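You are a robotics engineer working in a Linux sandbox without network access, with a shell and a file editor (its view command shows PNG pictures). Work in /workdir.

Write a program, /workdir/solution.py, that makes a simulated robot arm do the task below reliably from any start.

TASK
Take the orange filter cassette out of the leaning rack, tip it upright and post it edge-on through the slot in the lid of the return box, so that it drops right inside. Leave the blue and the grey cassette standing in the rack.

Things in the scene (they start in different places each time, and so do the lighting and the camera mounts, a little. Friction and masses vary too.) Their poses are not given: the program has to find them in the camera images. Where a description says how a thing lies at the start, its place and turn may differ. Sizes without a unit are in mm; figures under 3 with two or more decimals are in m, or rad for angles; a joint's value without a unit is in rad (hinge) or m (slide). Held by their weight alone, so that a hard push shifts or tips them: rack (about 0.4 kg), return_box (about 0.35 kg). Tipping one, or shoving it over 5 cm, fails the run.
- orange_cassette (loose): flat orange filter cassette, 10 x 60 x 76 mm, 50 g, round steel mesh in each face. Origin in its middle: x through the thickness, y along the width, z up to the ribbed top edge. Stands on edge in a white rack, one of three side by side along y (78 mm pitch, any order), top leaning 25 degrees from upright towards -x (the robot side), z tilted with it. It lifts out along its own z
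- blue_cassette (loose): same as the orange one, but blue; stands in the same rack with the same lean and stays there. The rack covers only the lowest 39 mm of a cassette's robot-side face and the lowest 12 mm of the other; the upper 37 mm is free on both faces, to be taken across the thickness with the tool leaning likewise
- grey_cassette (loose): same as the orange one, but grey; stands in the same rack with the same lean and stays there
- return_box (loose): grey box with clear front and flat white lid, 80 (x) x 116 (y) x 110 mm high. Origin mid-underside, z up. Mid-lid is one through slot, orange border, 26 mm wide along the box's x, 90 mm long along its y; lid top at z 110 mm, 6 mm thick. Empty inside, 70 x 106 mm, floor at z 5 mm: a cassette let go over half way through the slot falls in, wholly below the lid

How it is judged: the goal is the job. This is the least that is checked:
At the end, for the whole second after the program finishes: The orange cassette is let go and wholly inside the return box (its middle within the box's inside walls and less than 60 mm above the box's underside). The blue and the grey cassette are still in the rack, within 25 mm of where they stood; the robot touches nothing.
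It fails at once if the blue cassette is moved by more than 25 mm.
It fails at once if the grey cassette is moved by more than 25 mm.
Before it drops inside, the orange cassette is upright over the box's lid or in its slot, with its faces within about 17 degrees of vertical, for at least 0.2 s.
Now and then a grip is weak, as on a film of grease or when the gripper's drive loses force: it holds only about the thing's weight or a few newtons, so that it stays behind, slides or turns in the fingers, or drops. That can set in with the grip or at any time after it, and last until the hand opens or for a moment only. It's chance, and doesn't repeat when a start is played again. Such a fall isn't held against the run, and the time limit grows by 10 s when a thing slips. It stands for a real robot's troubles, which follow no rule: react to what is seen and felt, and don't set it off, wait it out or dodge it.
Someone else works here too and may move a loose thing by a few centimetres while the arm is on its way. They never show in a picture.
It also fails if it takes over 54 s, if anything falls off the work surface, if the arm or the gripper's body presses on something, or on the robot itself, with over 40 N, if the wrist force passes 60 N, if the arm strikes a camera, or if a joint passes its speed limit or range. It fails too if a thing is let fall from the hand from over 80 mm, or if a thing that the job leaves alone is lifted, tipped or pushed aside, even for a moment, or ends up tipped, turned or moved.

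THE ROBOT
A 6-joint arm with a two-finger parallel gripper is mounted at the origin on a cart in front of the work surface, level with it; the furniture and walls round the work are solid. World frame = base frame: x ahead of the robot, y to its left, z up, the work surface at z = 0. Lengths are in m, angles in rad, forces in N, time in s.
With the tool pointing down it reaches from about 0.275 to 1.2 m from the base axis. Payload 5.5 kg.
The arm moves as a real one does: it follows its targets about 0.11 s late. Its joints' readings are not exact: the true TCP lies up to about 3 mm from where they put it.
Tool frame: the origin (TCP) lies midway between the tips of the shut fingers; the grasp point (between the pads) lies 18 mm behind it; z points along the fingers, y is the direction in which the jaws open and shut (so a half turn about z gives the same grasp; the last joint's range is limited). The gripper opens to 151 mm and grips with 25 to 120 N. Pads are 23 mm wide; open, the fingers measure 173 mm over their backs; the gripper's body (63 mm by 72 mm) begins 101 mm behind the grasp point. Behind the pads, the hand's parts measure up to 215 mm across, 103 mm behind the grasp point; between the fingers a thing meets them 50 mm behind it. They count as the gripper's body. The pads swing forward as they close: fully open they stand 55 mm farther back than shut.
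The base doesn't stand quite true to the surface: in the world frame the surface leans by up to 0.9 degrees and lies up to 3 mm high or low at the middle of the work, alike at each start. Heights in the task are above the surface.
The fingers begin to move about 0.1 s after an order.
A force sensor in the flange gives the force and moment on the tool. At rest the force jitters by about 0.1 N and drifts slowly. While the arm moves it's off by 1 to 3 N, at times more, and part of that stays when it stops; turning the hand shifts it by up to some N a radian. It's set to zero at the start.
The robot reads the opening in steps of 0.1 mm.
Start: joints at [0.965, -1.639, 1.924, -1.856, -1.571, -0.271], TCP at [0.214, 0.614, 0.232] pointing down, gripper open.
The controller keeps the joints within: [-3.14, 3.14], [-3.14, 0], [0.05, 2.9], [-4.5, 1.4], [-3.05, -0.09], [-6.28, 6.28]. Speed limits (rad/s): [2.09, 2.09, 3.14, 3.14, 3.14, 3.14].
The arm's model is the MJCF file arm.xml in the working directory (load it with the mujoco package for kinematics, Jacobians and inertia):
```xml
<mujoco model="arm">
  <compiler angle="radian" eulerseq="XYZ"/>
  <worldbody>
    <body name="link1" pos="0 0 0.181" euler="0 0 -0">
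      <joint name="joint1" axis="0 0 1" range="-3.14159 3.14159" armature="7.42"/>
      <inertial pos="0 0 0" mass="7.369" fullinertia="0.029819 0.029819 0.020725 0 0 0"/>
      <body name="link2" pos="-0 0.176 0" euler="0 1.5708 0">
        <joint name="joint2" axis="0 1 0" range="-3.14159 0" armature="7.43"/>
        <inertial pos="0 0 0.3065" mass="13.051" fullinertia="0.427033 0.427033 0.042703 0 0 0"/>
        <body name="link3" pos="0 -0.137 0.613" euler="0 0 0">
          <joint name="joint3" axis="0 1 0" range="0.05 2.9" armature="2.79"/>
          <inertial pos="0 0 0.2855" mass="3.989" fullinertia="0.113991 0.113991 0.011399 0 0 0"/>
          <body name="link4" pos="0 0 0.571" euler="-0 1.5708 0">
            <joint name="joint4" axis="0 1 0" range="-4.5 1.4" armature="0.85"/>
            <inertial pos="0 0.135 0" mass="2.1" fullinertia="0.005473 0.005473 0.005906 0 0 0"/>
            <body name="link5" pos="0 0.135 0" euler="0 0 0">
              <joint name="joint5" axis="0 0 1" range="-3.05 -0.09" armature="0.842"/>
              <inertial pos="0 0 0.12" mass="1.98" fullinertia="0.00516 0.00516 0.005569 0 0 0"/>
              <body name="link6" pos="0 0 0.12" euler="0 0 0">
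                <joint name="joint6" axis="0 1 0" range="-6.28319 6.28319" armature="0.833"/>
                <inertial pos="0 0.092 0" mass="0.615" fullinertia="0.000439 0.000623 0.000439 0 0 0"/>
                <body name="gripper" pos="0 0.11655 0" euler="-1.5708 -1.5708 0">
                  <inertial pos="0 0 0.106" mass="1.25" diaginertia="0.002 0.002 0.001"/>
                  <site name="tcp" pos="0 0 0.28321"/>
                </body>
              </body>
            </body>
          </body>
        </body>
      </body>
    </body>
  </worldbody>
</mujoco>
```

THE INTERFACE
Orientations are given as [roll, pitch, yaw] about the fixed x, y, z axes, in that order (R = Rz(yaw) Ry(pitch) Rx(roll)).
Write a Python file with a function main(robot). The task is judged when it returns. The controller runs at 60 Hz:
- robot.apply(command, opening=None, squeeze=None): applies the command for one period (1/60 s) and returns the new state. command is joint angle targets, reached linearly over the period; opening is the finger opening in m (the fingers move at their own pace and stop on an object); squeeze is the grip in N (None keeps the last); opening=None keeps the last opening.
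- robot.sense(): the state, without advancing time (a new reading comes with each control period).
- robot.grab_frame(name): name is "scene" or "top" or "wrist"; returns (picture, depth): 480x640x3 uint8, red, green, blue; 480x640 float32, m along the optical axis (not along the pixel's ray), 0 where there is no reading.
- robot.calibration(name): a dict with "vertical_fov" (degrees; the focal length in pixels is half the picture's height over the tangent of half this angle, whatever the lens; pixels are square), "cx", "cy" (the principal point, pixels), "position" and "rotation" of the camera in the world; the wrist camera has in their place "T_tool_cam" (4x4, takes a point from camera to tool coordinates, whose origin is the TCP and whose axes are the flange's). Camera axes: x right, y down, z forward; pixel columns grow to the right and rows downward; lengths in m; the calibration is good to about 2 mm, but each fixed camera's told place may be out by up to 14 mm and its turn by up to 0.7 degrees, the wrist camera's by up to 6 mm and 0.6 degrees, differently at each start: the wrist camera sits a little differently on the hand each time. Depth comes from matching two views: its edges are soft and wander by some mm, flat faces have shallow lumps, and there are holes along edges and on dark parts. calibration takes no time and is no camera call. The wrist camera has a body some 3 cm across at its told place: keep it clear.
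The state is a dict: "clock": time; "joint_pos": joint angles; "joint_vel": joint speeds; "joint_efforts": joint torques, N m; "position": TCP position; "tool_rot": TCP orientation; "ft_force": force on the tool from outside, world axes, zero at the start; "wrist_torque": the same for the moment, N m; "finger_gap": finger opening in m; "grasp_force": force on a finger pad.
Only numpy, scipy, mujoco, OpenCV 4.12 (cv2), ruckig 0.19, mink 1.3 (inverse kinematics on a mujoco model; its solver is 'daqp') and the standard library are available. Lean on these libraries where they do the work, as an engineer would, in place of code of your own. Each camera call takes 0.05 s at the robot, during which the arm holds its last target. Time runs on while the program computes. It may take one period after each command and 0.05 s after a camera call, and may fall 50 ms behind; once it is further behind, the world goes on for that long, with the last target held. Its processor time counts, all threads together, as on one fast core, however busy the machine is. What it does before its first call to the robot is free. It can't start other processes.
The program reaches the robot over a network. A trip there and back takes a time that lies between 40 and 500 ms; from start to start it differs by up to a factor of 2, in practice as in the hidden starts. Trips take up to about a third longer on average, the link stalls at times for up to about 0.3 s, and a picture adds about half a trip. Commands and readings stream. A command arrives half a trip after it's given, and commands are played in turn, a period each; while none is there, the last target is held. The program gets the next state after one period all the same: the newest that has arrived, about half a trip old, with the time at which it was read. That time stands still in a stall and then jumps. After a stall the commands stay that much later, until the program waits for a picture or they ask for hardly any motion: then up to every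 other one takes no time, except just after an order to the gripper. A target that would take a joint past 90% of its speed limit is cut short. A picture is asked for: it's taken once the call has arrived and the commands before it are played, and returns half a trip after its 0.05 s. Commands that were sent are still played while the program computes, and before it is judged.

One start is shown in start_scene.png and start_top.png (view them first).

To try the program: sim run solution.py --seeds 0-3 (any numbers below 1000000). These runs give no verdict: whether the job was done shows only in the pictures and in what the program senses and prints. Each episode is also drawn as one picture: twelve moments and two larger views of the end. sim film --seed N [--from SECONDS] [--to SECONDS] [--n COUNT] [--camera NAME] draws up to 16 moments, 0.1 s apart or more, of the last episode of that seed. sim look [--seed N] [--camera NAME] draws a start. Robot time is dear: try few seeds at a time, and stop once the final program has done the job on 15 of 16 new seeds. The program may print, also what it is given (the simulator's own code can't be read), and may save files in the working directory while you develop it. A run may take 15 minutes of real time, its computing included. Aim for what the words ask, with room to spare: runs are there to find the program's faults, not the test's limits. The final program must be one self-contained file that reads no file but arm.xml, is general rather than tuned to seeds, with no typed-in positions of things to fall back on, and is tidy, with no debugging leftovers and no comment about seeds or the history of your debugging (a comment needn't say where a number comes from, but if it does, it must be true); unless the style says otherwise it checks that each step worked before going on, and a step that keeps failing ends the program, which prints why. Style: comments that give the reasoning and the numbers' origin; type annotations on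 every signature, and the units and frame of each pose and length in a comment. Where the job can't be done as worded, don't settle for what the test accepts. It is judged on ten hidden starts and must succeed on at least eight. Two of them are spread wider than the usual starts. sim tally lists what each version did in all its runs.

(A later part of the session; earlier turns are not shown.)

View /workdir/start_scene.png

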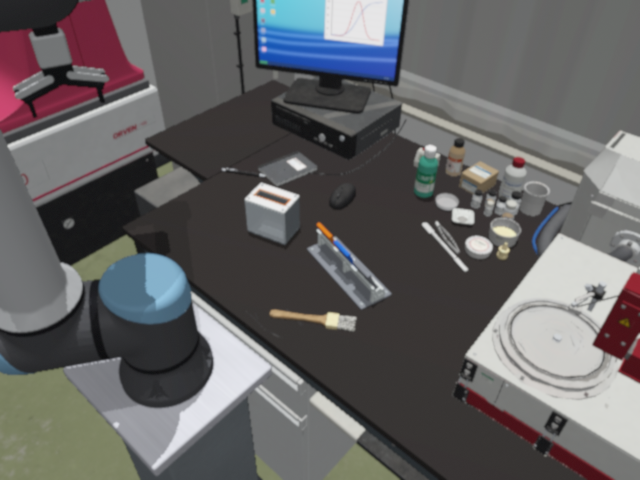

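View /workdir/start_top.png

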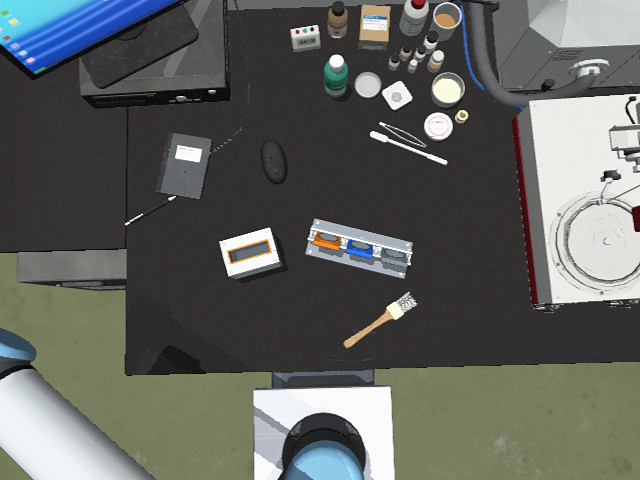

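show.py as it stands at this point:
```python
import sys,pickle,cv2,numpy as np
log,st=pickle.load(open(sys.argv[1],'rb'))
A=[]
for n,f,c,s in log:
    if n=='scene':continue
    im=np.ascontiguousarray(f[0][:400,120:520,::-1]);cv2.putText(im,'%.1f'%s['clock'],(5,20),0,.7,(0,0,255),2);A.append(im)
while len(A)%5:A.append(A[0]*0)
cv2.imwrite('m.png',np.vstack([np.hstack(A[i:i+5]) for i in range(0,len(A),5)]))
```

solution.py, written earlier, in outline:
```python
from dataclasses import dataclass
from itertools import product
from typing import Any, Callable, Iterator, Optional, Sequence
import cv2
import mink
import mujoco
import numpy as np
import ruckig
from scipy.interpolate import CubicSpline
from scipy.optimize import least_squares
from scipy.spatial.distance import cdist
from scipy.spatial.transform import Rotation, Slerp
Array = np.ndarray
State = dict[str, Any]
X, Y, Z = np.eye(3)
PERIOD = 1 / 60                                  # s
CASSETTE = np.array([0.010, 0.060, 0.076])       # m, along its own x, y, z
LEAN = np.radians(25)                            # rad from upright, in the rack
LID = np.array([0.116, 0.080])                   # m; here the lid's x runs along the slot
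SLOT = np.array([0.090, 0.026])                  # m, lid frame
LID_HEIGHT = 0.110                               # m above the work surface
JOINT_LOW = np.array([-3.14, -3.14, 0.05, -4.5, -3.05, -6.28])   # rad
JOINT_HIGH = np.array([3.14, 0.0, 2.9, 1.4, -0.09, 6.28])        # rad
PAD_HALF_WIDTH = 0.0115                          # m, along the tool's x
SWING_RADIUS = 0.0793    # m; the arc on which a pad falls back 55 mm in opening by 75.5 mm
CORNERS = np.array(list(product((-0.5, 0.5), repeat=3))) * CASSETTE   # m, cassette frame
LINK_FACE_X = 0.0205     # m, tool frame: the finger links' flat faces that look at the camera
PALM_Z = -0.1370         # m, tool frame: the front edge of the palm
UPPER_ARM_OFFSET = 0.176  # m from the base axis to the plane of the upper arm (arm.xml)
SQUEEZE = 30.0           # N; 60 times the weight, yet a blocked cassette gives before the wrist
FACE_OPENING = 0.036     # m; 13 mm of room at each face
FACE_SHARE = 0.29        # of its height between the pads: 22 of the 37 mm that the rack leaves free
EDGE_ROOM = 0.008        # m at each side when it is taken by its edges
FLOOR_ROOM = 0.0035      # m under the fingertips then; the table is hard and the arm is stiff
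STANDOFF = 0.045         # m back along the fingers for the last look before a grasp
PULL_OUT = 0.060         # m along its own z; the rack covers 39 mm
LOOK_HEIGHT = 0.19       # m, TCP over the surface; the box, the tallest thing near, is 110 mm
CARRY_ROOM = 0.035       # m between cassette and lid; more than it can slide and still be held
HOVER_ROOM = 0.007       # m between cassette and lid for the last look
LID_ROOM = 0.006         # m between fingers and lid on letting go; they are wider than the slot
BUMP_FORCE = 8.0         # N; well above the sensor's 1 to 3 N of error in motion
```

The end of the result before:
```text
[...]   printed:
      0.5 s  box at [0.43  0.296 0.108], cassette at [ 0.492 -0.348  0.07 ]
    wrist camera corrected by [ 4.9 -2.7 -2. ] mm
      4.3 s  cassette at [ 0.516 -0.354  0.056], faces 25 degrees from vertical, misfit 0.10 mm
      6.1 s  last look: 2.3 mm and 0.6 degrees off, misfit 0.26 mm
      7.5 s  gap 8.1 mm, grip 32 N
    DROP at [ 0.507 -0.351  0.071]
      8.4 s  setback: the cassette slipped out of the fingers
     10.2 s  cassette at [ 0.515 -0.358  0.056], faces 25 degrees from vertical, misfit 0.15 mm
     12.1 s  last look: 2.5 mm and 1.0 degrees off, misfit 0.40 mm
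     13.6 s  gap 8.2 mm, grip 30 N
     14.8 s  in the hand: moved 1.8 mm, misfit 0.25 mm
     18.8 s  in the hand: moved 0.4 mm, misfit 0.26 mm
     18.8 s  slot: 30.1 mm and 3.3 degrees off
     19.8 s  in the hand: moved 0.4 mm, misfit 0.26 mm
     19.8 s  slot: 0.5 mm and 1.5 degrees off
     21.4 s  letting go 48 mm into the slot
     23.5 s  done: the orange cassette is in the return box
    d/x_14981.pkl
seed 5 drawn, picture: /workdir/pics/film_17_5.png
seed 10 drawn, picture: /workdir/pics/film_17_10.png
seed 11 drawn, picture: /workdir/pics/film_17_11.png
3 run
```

```bash
cd /workdir; python show.py d/x_18503.pkl; cp m.png m2.png; python show.py d/x_31742.pkl;  python -c "
import pickle,numpy as np
np.set_printoptions(precision=4,suppress=True,linewidth=150)
l,st=pickle.load(open('d/x_31742.pkl','rb'))
print(st[(st[:,0]>21)&(st[:,0]<36)][::15])"
```

View /workdir/m.png

View /workdir/m2.png

View /workdir/pics/film_17_10.png

```text
[[21.025   0.076   0.      1.8018 -3.2259  0.1056  0.4599 -0.2564  0.0014]
 [21.2833  0.076   0.      1.4169 -3.2179  0.4318  0.4602 -0.2567  0.001 ]
 [21.5333  0.0586 30.5703  0.3193 -2.0428  5.8039  0.4604 -0.2569  0.0013]
 [21.7667  0.0586 30.5872  0.4609 -2.1678  5.8272  0.4604 -0.257   0.0013]
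 [22.0333  0.0584 31.8698  1.6291 -3.2158 -1.8553  0.4599 -0.2564  0.0065]
 [22.2833  0.0584 31.8695  2.2973 -2.9662 -0.6738  0.4602 -0.2567  0.0349]
 [22.525   0.0584 31.869   2.1365 -3.5463 -0.5172  0.4603 -0.2568  0.0608]
 [22.775   0.0584 31.882   2.5034 -2.6781 -2.3866  0.46   -0.2565  0.1038]
 [23.025   0.0584 31.8776  1.3648 -2.9259  1.7583  0.4606 -0.2571  0.172 ]
 [23.2667  0.0584 31.8806  1.5566 -3.3706 -0.8245  0.4595 -0.2572  0.19  ]
 [23.5333  0.0584 31.8772  1.2173 -2.0665 -0.1825  0.4532 -0.2588  0.19  ]
 [23.75    0.0577 34.7478  1.2082 -2.0778  0.1196  0.4457 -0.2611  0.19  ]
 [24.      0.0577 34.7486  0.3521 -1.5797 -0.7143  0.4368 -0.2635  0.1901]
 [24.2833  0.0577 34.7487  1.8823 -1.6882 -0.1788  0.4268 -0.266   0.1901]
 [24.5083  0.0577 34.749  -0.2959 -0.492  -0.5401  0.4189 -0.2677  0.1902]
 [24.775   0.0577 34.7485  0.8197  1.1681 -0.0523  0.4095 -0.2696  0.1902]
 [25.0333  0.0577 34.7491  1.6361  0.9437  0.1983  0.4005 -0.2712  0.1902]
 [25.2667  0.0577 34.7492  2.5282  1.562  -0.827   0.3924 -0.2725  0.1902]
 [25.525   0.0577 34.749   4.1302  1.1769  0.0683  0.3834 -0.2737  0.1902]
 [25.7667  0.0577 34.7487  3.9555  1.1395  0.0781  0.3751 -0.2746  0.1902]
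 [26.0333  0.0577 34.7481  4.0579  1.8152 -0.1228  0.366  -0.2753  0.1901]
 [26.2667  0.0577 34.7483  4.2499 -0.3726 -0.5833  0.3581 -0.2758  0.1901]
 [26.525   0.0577 34.749   5.3197 -0.8077 -0.2669  0.3507 -0.2762  0.19  ]
 [26.775   0.0577 34.7486  4.9112 -1.8027  0.1849  0.3449 -0.2763  0.19  ]
 [27.0167  0.0577 34.7492  3.3015 -1.6165 -0.2763  0.3402 -0.2764  0.1899]
 [27.275   0.0577 34.7517  4.4039 -1.1036  1.8107  0.3398 -0.277   0.1662]
 [27.5167  0.0577 34.7474  4.0692 -1.5077 -1.261   0.3395 -0.2764  0.1003]
 [28.075   0.0577 34.7488  4.3706 -2.2167  0.1114  0.3395 -0.2763  0.0726]
 [28.3333  0.0577 34.7492  4.0321 -2.0497  1.4832  0.3396 -0.2765  0.0707]
 [28.5833  0.0577 34.7498  3.8208 -1.576   0.0489  0.3395 -0.2765  0.0457]
 [28.8417  0.0577 34.7493  4.0719 -2.5495 -0.4401  0.3395 -0.2764  0.0147]
 [29.0833  0.0577 36.3591  2.6127  0.8653 15.2144  0.3395 -0.2766  0.001 ]
 [29.325   0.0577 36.2006  1.9375  0.4454 13.7407  0.3397 -0.2769  0.001 ]
 [29.5833  0.0577 34.8091  3.6479 -2.4248 -2.4432  0.3393 -0.2761  0.0053]
 [29.825   0.0577 34.8109  3.694  -1.895  -0.2035  0.3395 -0.2764  0.0323]
 [30.0917  0.0577 34.8111  3.7532 -1.8198 -1.5261  0.3395 -0.2765  0.0611]
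 [30.3333  0.0577 34.8097  4.318  -2.1358 -2.8218  0.3394 -0.2762  0.1057]
 [30.5833  0.0577 34.8129  5.0111 -2.0465  0.8822  0.3398 -0.2769  0.1733]
 [30.8333  0.0577 34.8139  5.5155 -2.1444  2.7402  0.3399 -0.277   0.1761]
 [31.0917  0.0577 34.8103  4.9871 -1.3374 -2.1634  0.3396 -0.2766  0.1087]
 [31.6333  0.0577 34.8102  3.7249 -1.7545 -0.5606  0.3395 -0.2763  0.0726]
 [31.8833  0.0577 34.8106  4.0228 -1.7381 -0.1389  0.3395 -0.2764  0.0725]
 [32.15    0.0577 34.8109  4.541  -2.1457  0.6545  0.3396 -0.2765  0.0565]
 [32.3917  0.0577 34.8109  3.3782 -1.7401 -0.2095  0.3395 -0.2764  0.0287]
 [32.6417  0.0577 34.8103  3.9211 -1.5085 -1.3013  0.3393 -0.2761  0.0029]
 [32.8917  0.0577 36.0687  2.0879  0.7074 13.034   0.3397 -0.2769  0.0011]
 [33.1333  0.0733  0.      3.3855 -2.0037  0.6825  0.3395 -0.2764  0.0007]
 [33.3917  0.076   0.      3.3628 -2.0335  0.5755  0.3395 -0.2764  0.0006]
 [33.6417  0.076   0.      4.6808 -1.8882 -2.1462  0.3393 -0.2761  0.0037]
 [33.8917  0.076   0.      3.9197 -1.496  -2.5957  0.3393 -0.2761  0.055 ]
 [34.1417  0.076   0.      4.1742 -1.9128  2.5195  0.3399 -0.2771  0.1476]
 [34.3833  0.076   0.      3.5997 -2.4718  1.2229  0.3398 -0.277   0.1884]
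 [34.6417  0.076   0.      4.1963 -0.9471 -0.0773  0.3395 -0.2795  0.1901]
 [34.8917  0.076   0.      3.5884 -0.7463  0.6826  0.3393 -0.2863  0.1904]
 [35.15    0.076   0.      3.3276 -0.0787  0.1918  0.3391 -0.294   0.1906]
 [35.4     0.076   0.      3.5476  0.992  -0.32    0.3387 -0.3016  0.1908]
 [35.6417  0.076   0.      3.431   1.523   0.1166  0.3383 -0.3089  0.1909]
 [35.8833  0.076   0.      3.1783  1.0368 -0.1908  0.3378 -0.3162  0.1909]]
```

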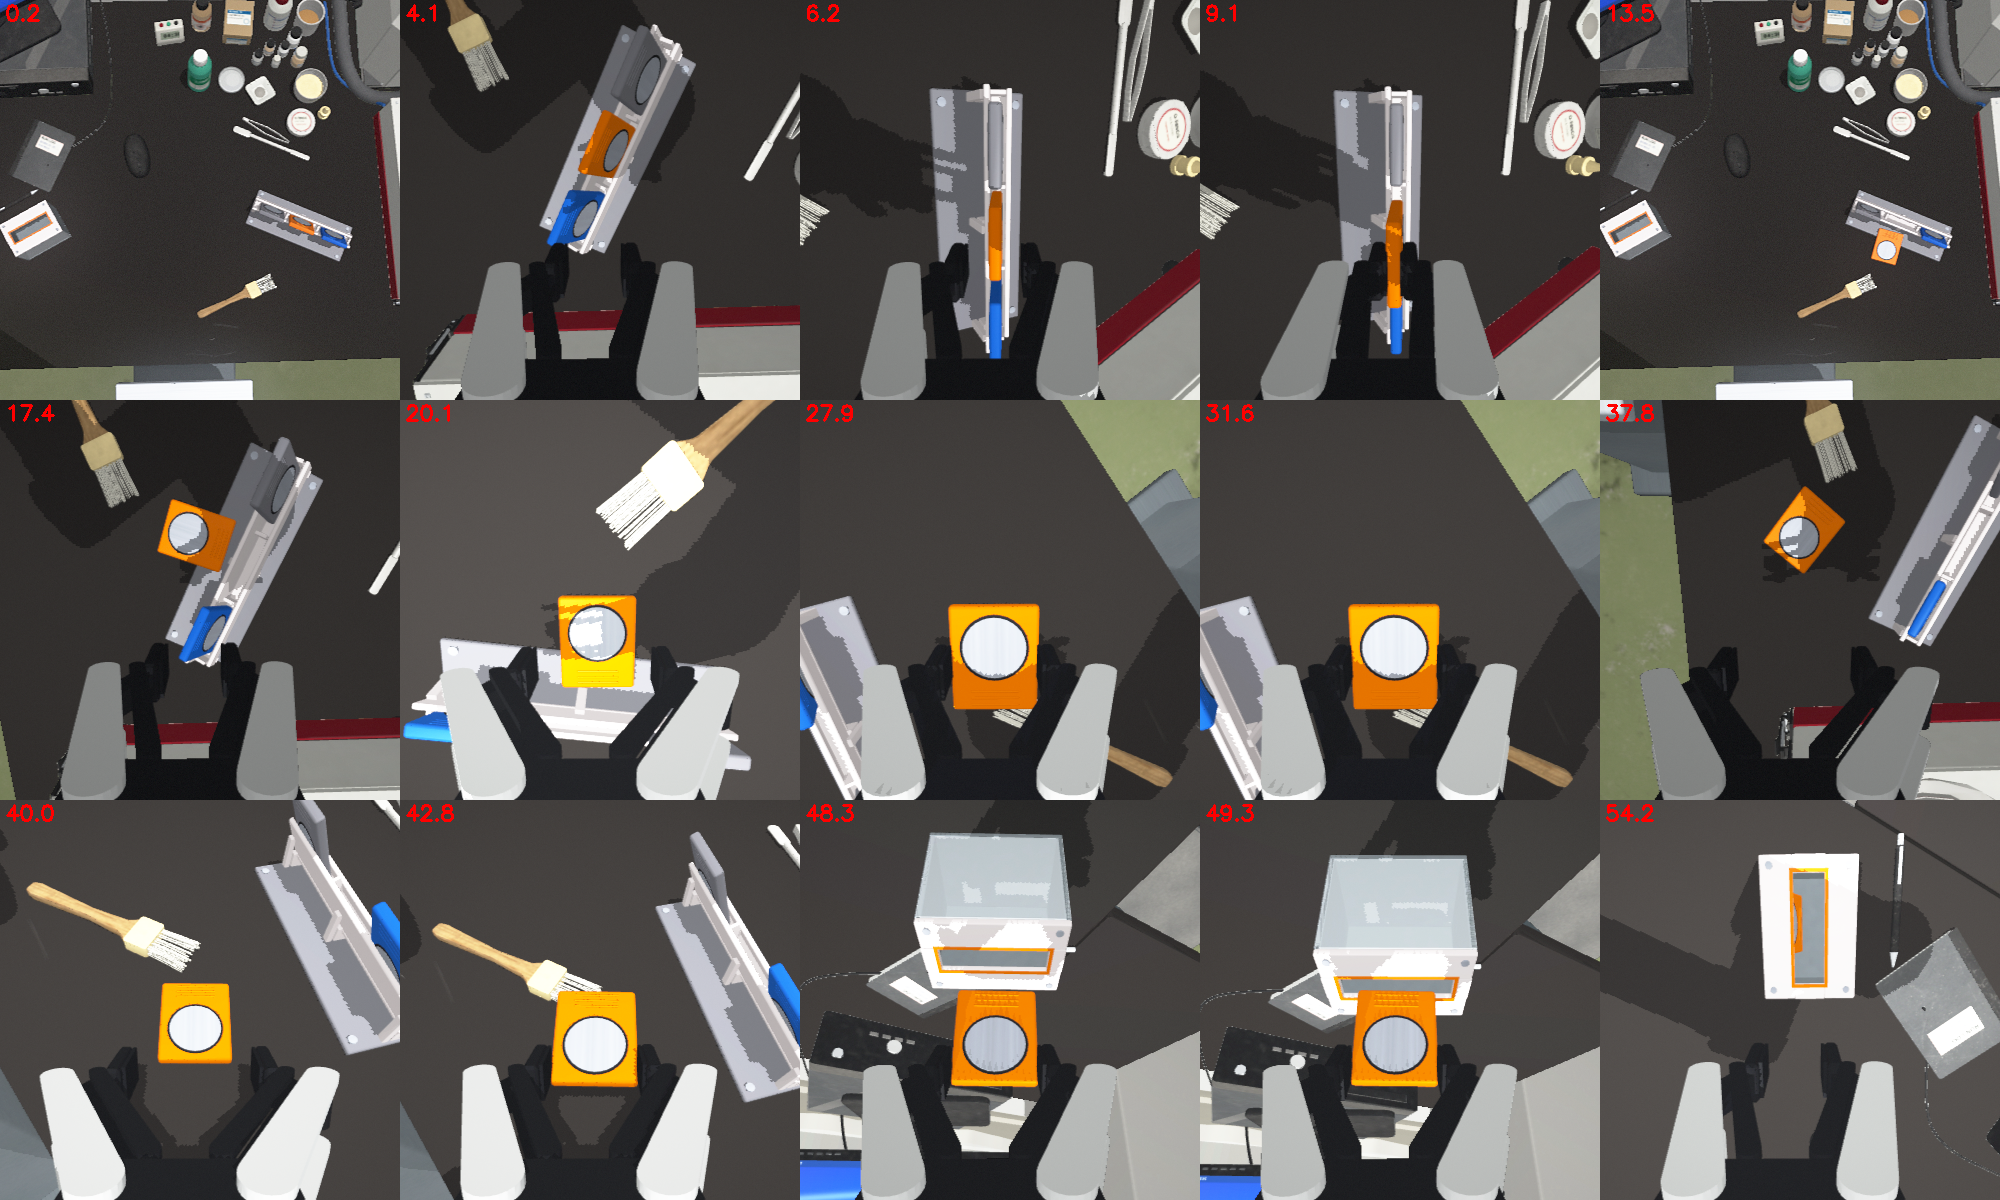

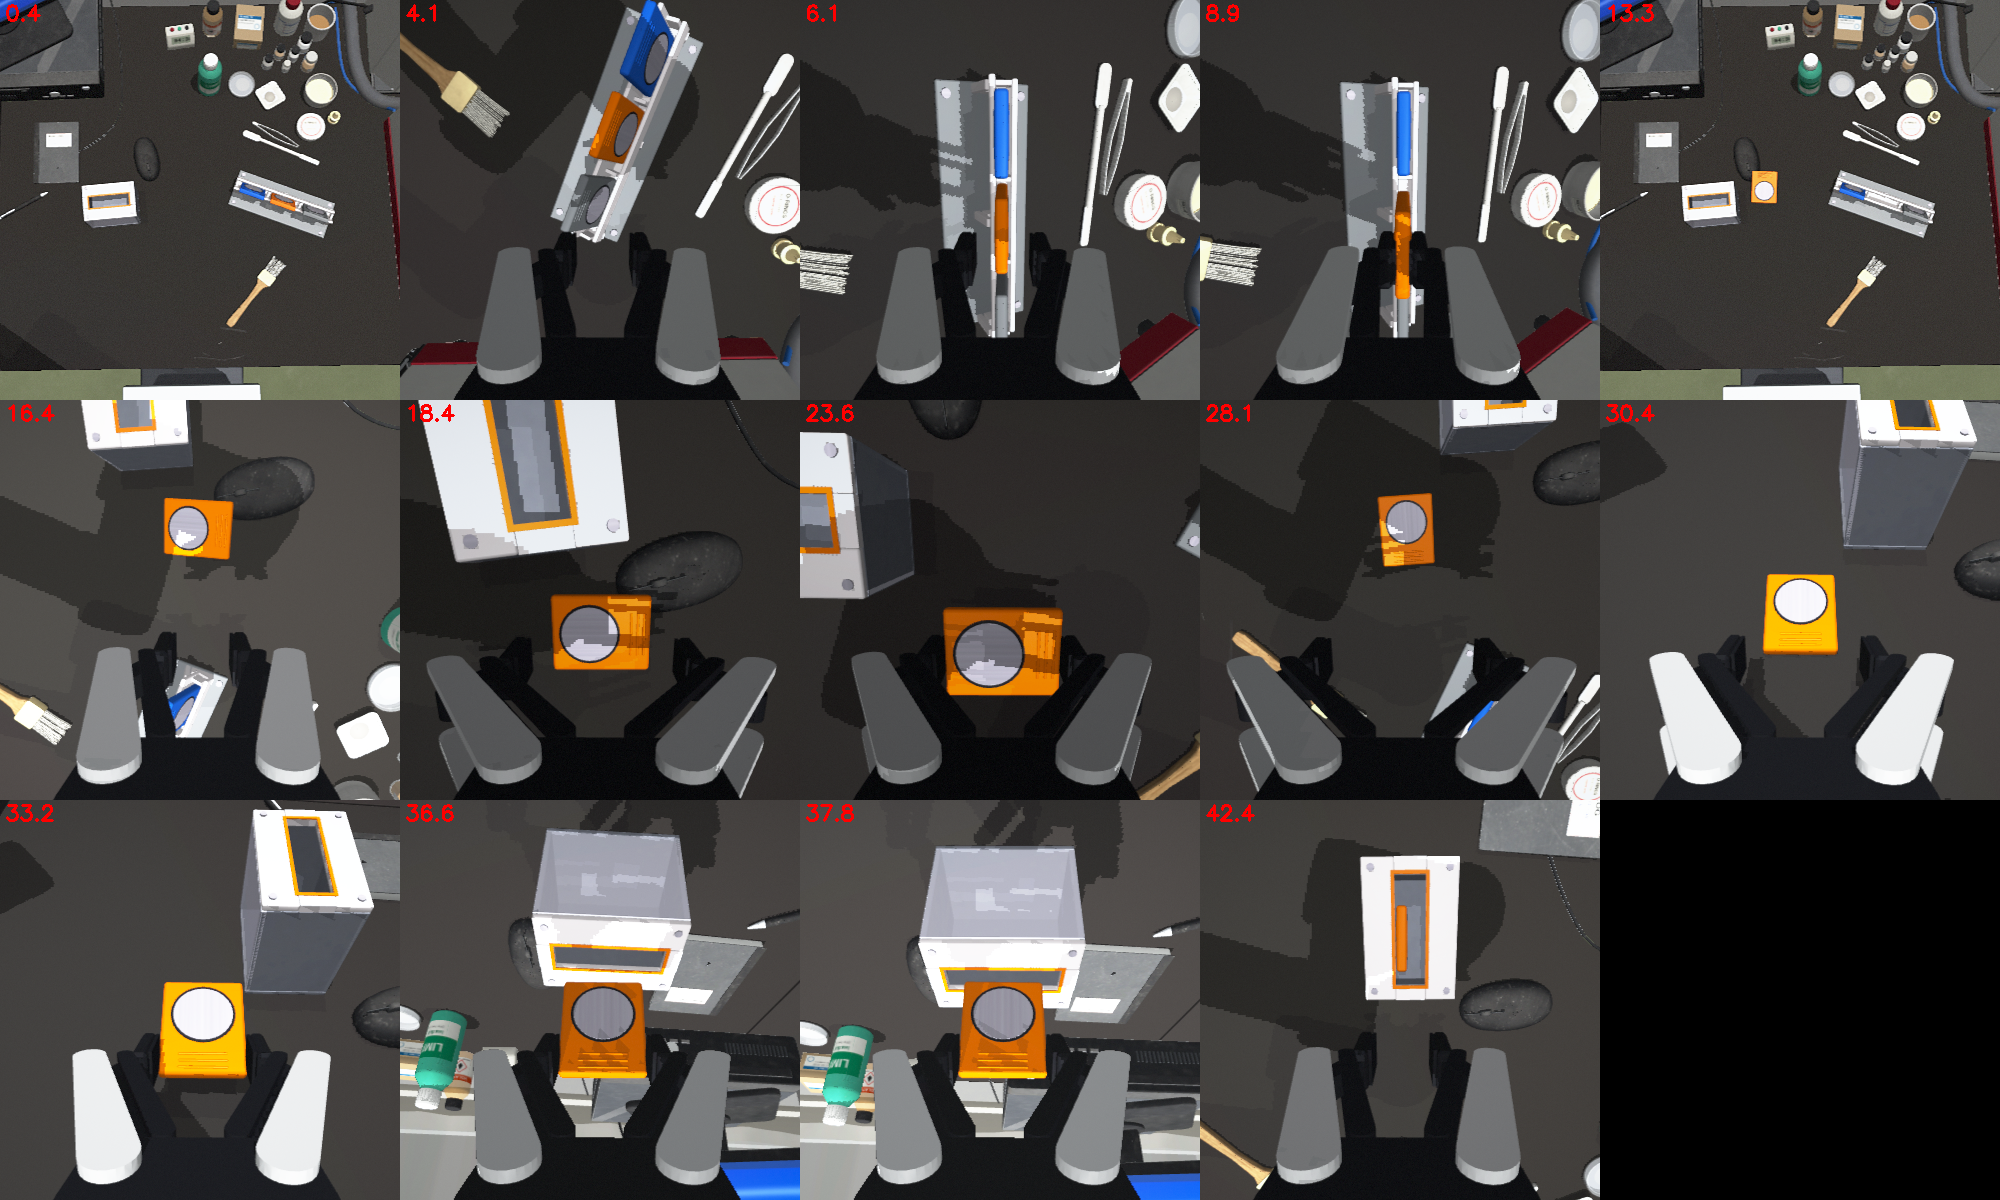

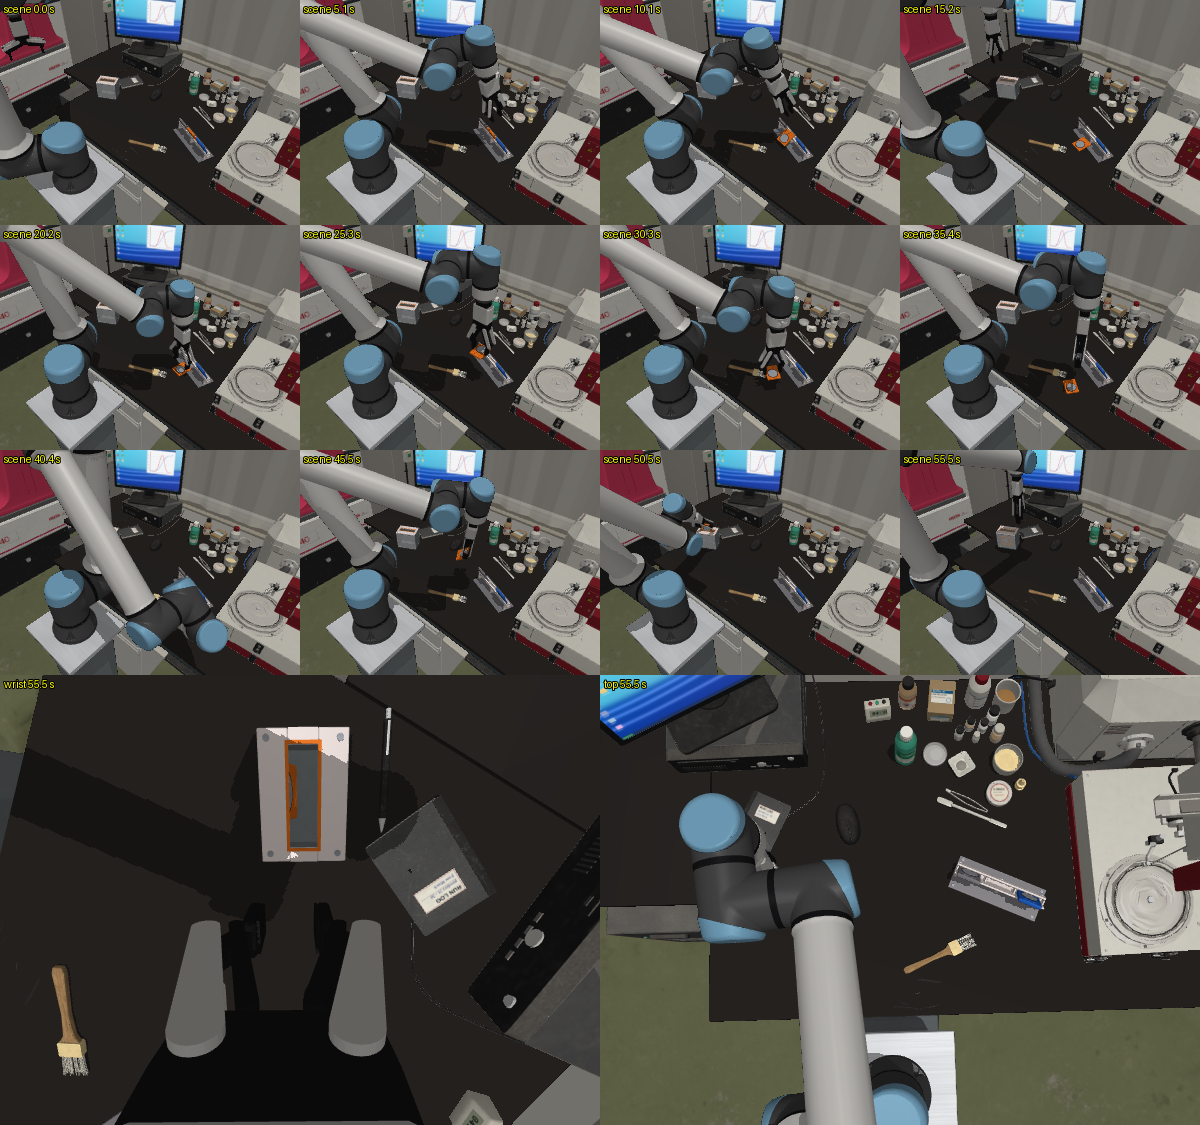

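```bash
cd /workdir; python - <<'E'
import pickle,numpy as np,cv2
from solution import *
np.set_printoptions(precision=4,suppress=True,linewidth=150)
l,st=pickle.load(open('d/x_31742.pkl','rb'))
for n,f,c,s in l:
    if n=='wrist' and 17<s['clock']<41:
        T=pose(Rotation.from_euler('xyz',s['tool_rot']).as_matrix(),s['position']);v=View(*f,c,T@shifted(c['T_tool_cam'],np.array([3.9,3.2,-3.2])/1e3))
        p=np.median(v.points[v.orange()&v.valid],0);C,m=Sighting(v,p,.08).search();h=v.points[...,2][v.near(p,.08)]
        print(round(s['clock'],1),C[:3,3],C[2,:3],'low',transform(C,CORNERS)[:,2].min()-T[2,3],'tool',(np.linalg.inv(T)@C)[:3,3],'surf',np.median(h[h<.02]),m)
E
```

```text
17.4 [ 0.4581 -0.2565  0.0077] [-0.9944 -0.0131  0.1047] low -0.19168832320513116 tool [ 0.078  -0.0041  0.1823] surf 0.0034596927 0.00019898158799742217
20.1 [ 0.4595 -0.2563  0.0083] [-0.994   0.0145 -0.108 ] low -0.04627641037845572 tool [-0.0014  0.0006  0.0371] surf 0.00072986895 0.00016821875724305717
27.9 [ 0.3403 -0.2767  0.0753] [-1.      0.003  -0.0019] low -0.002436459503487587 tool [-0.0003 -0.0009 -0.0027] surf -0.0011583893 0.0001936086192417756
31.6 [ 0.3403 -0.2767  0.0754] [-1.      0.0047  0.0012] low -0.002353318876680069 tool [-0.0002 -0.0009 -0.0028] surf -0.001056326 0.0001809983381512776
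37.8 [ 0.3379 -0.2778  0.0035] [-0.9998 -0.0197  0.0051] low -0.19227544509955877 tool [0.0837 0.0053 0.1865] surf -0.00096270646 0.0002331590121025819
40.0 [ 0.337  -0.2757  0.0018] [-0.9999  0.0153  0.0016] low -0.04141875851749091 tool [ 0.0097 -0.002   0.0604] surf -0.0024033797 0.00016726068360728427
```

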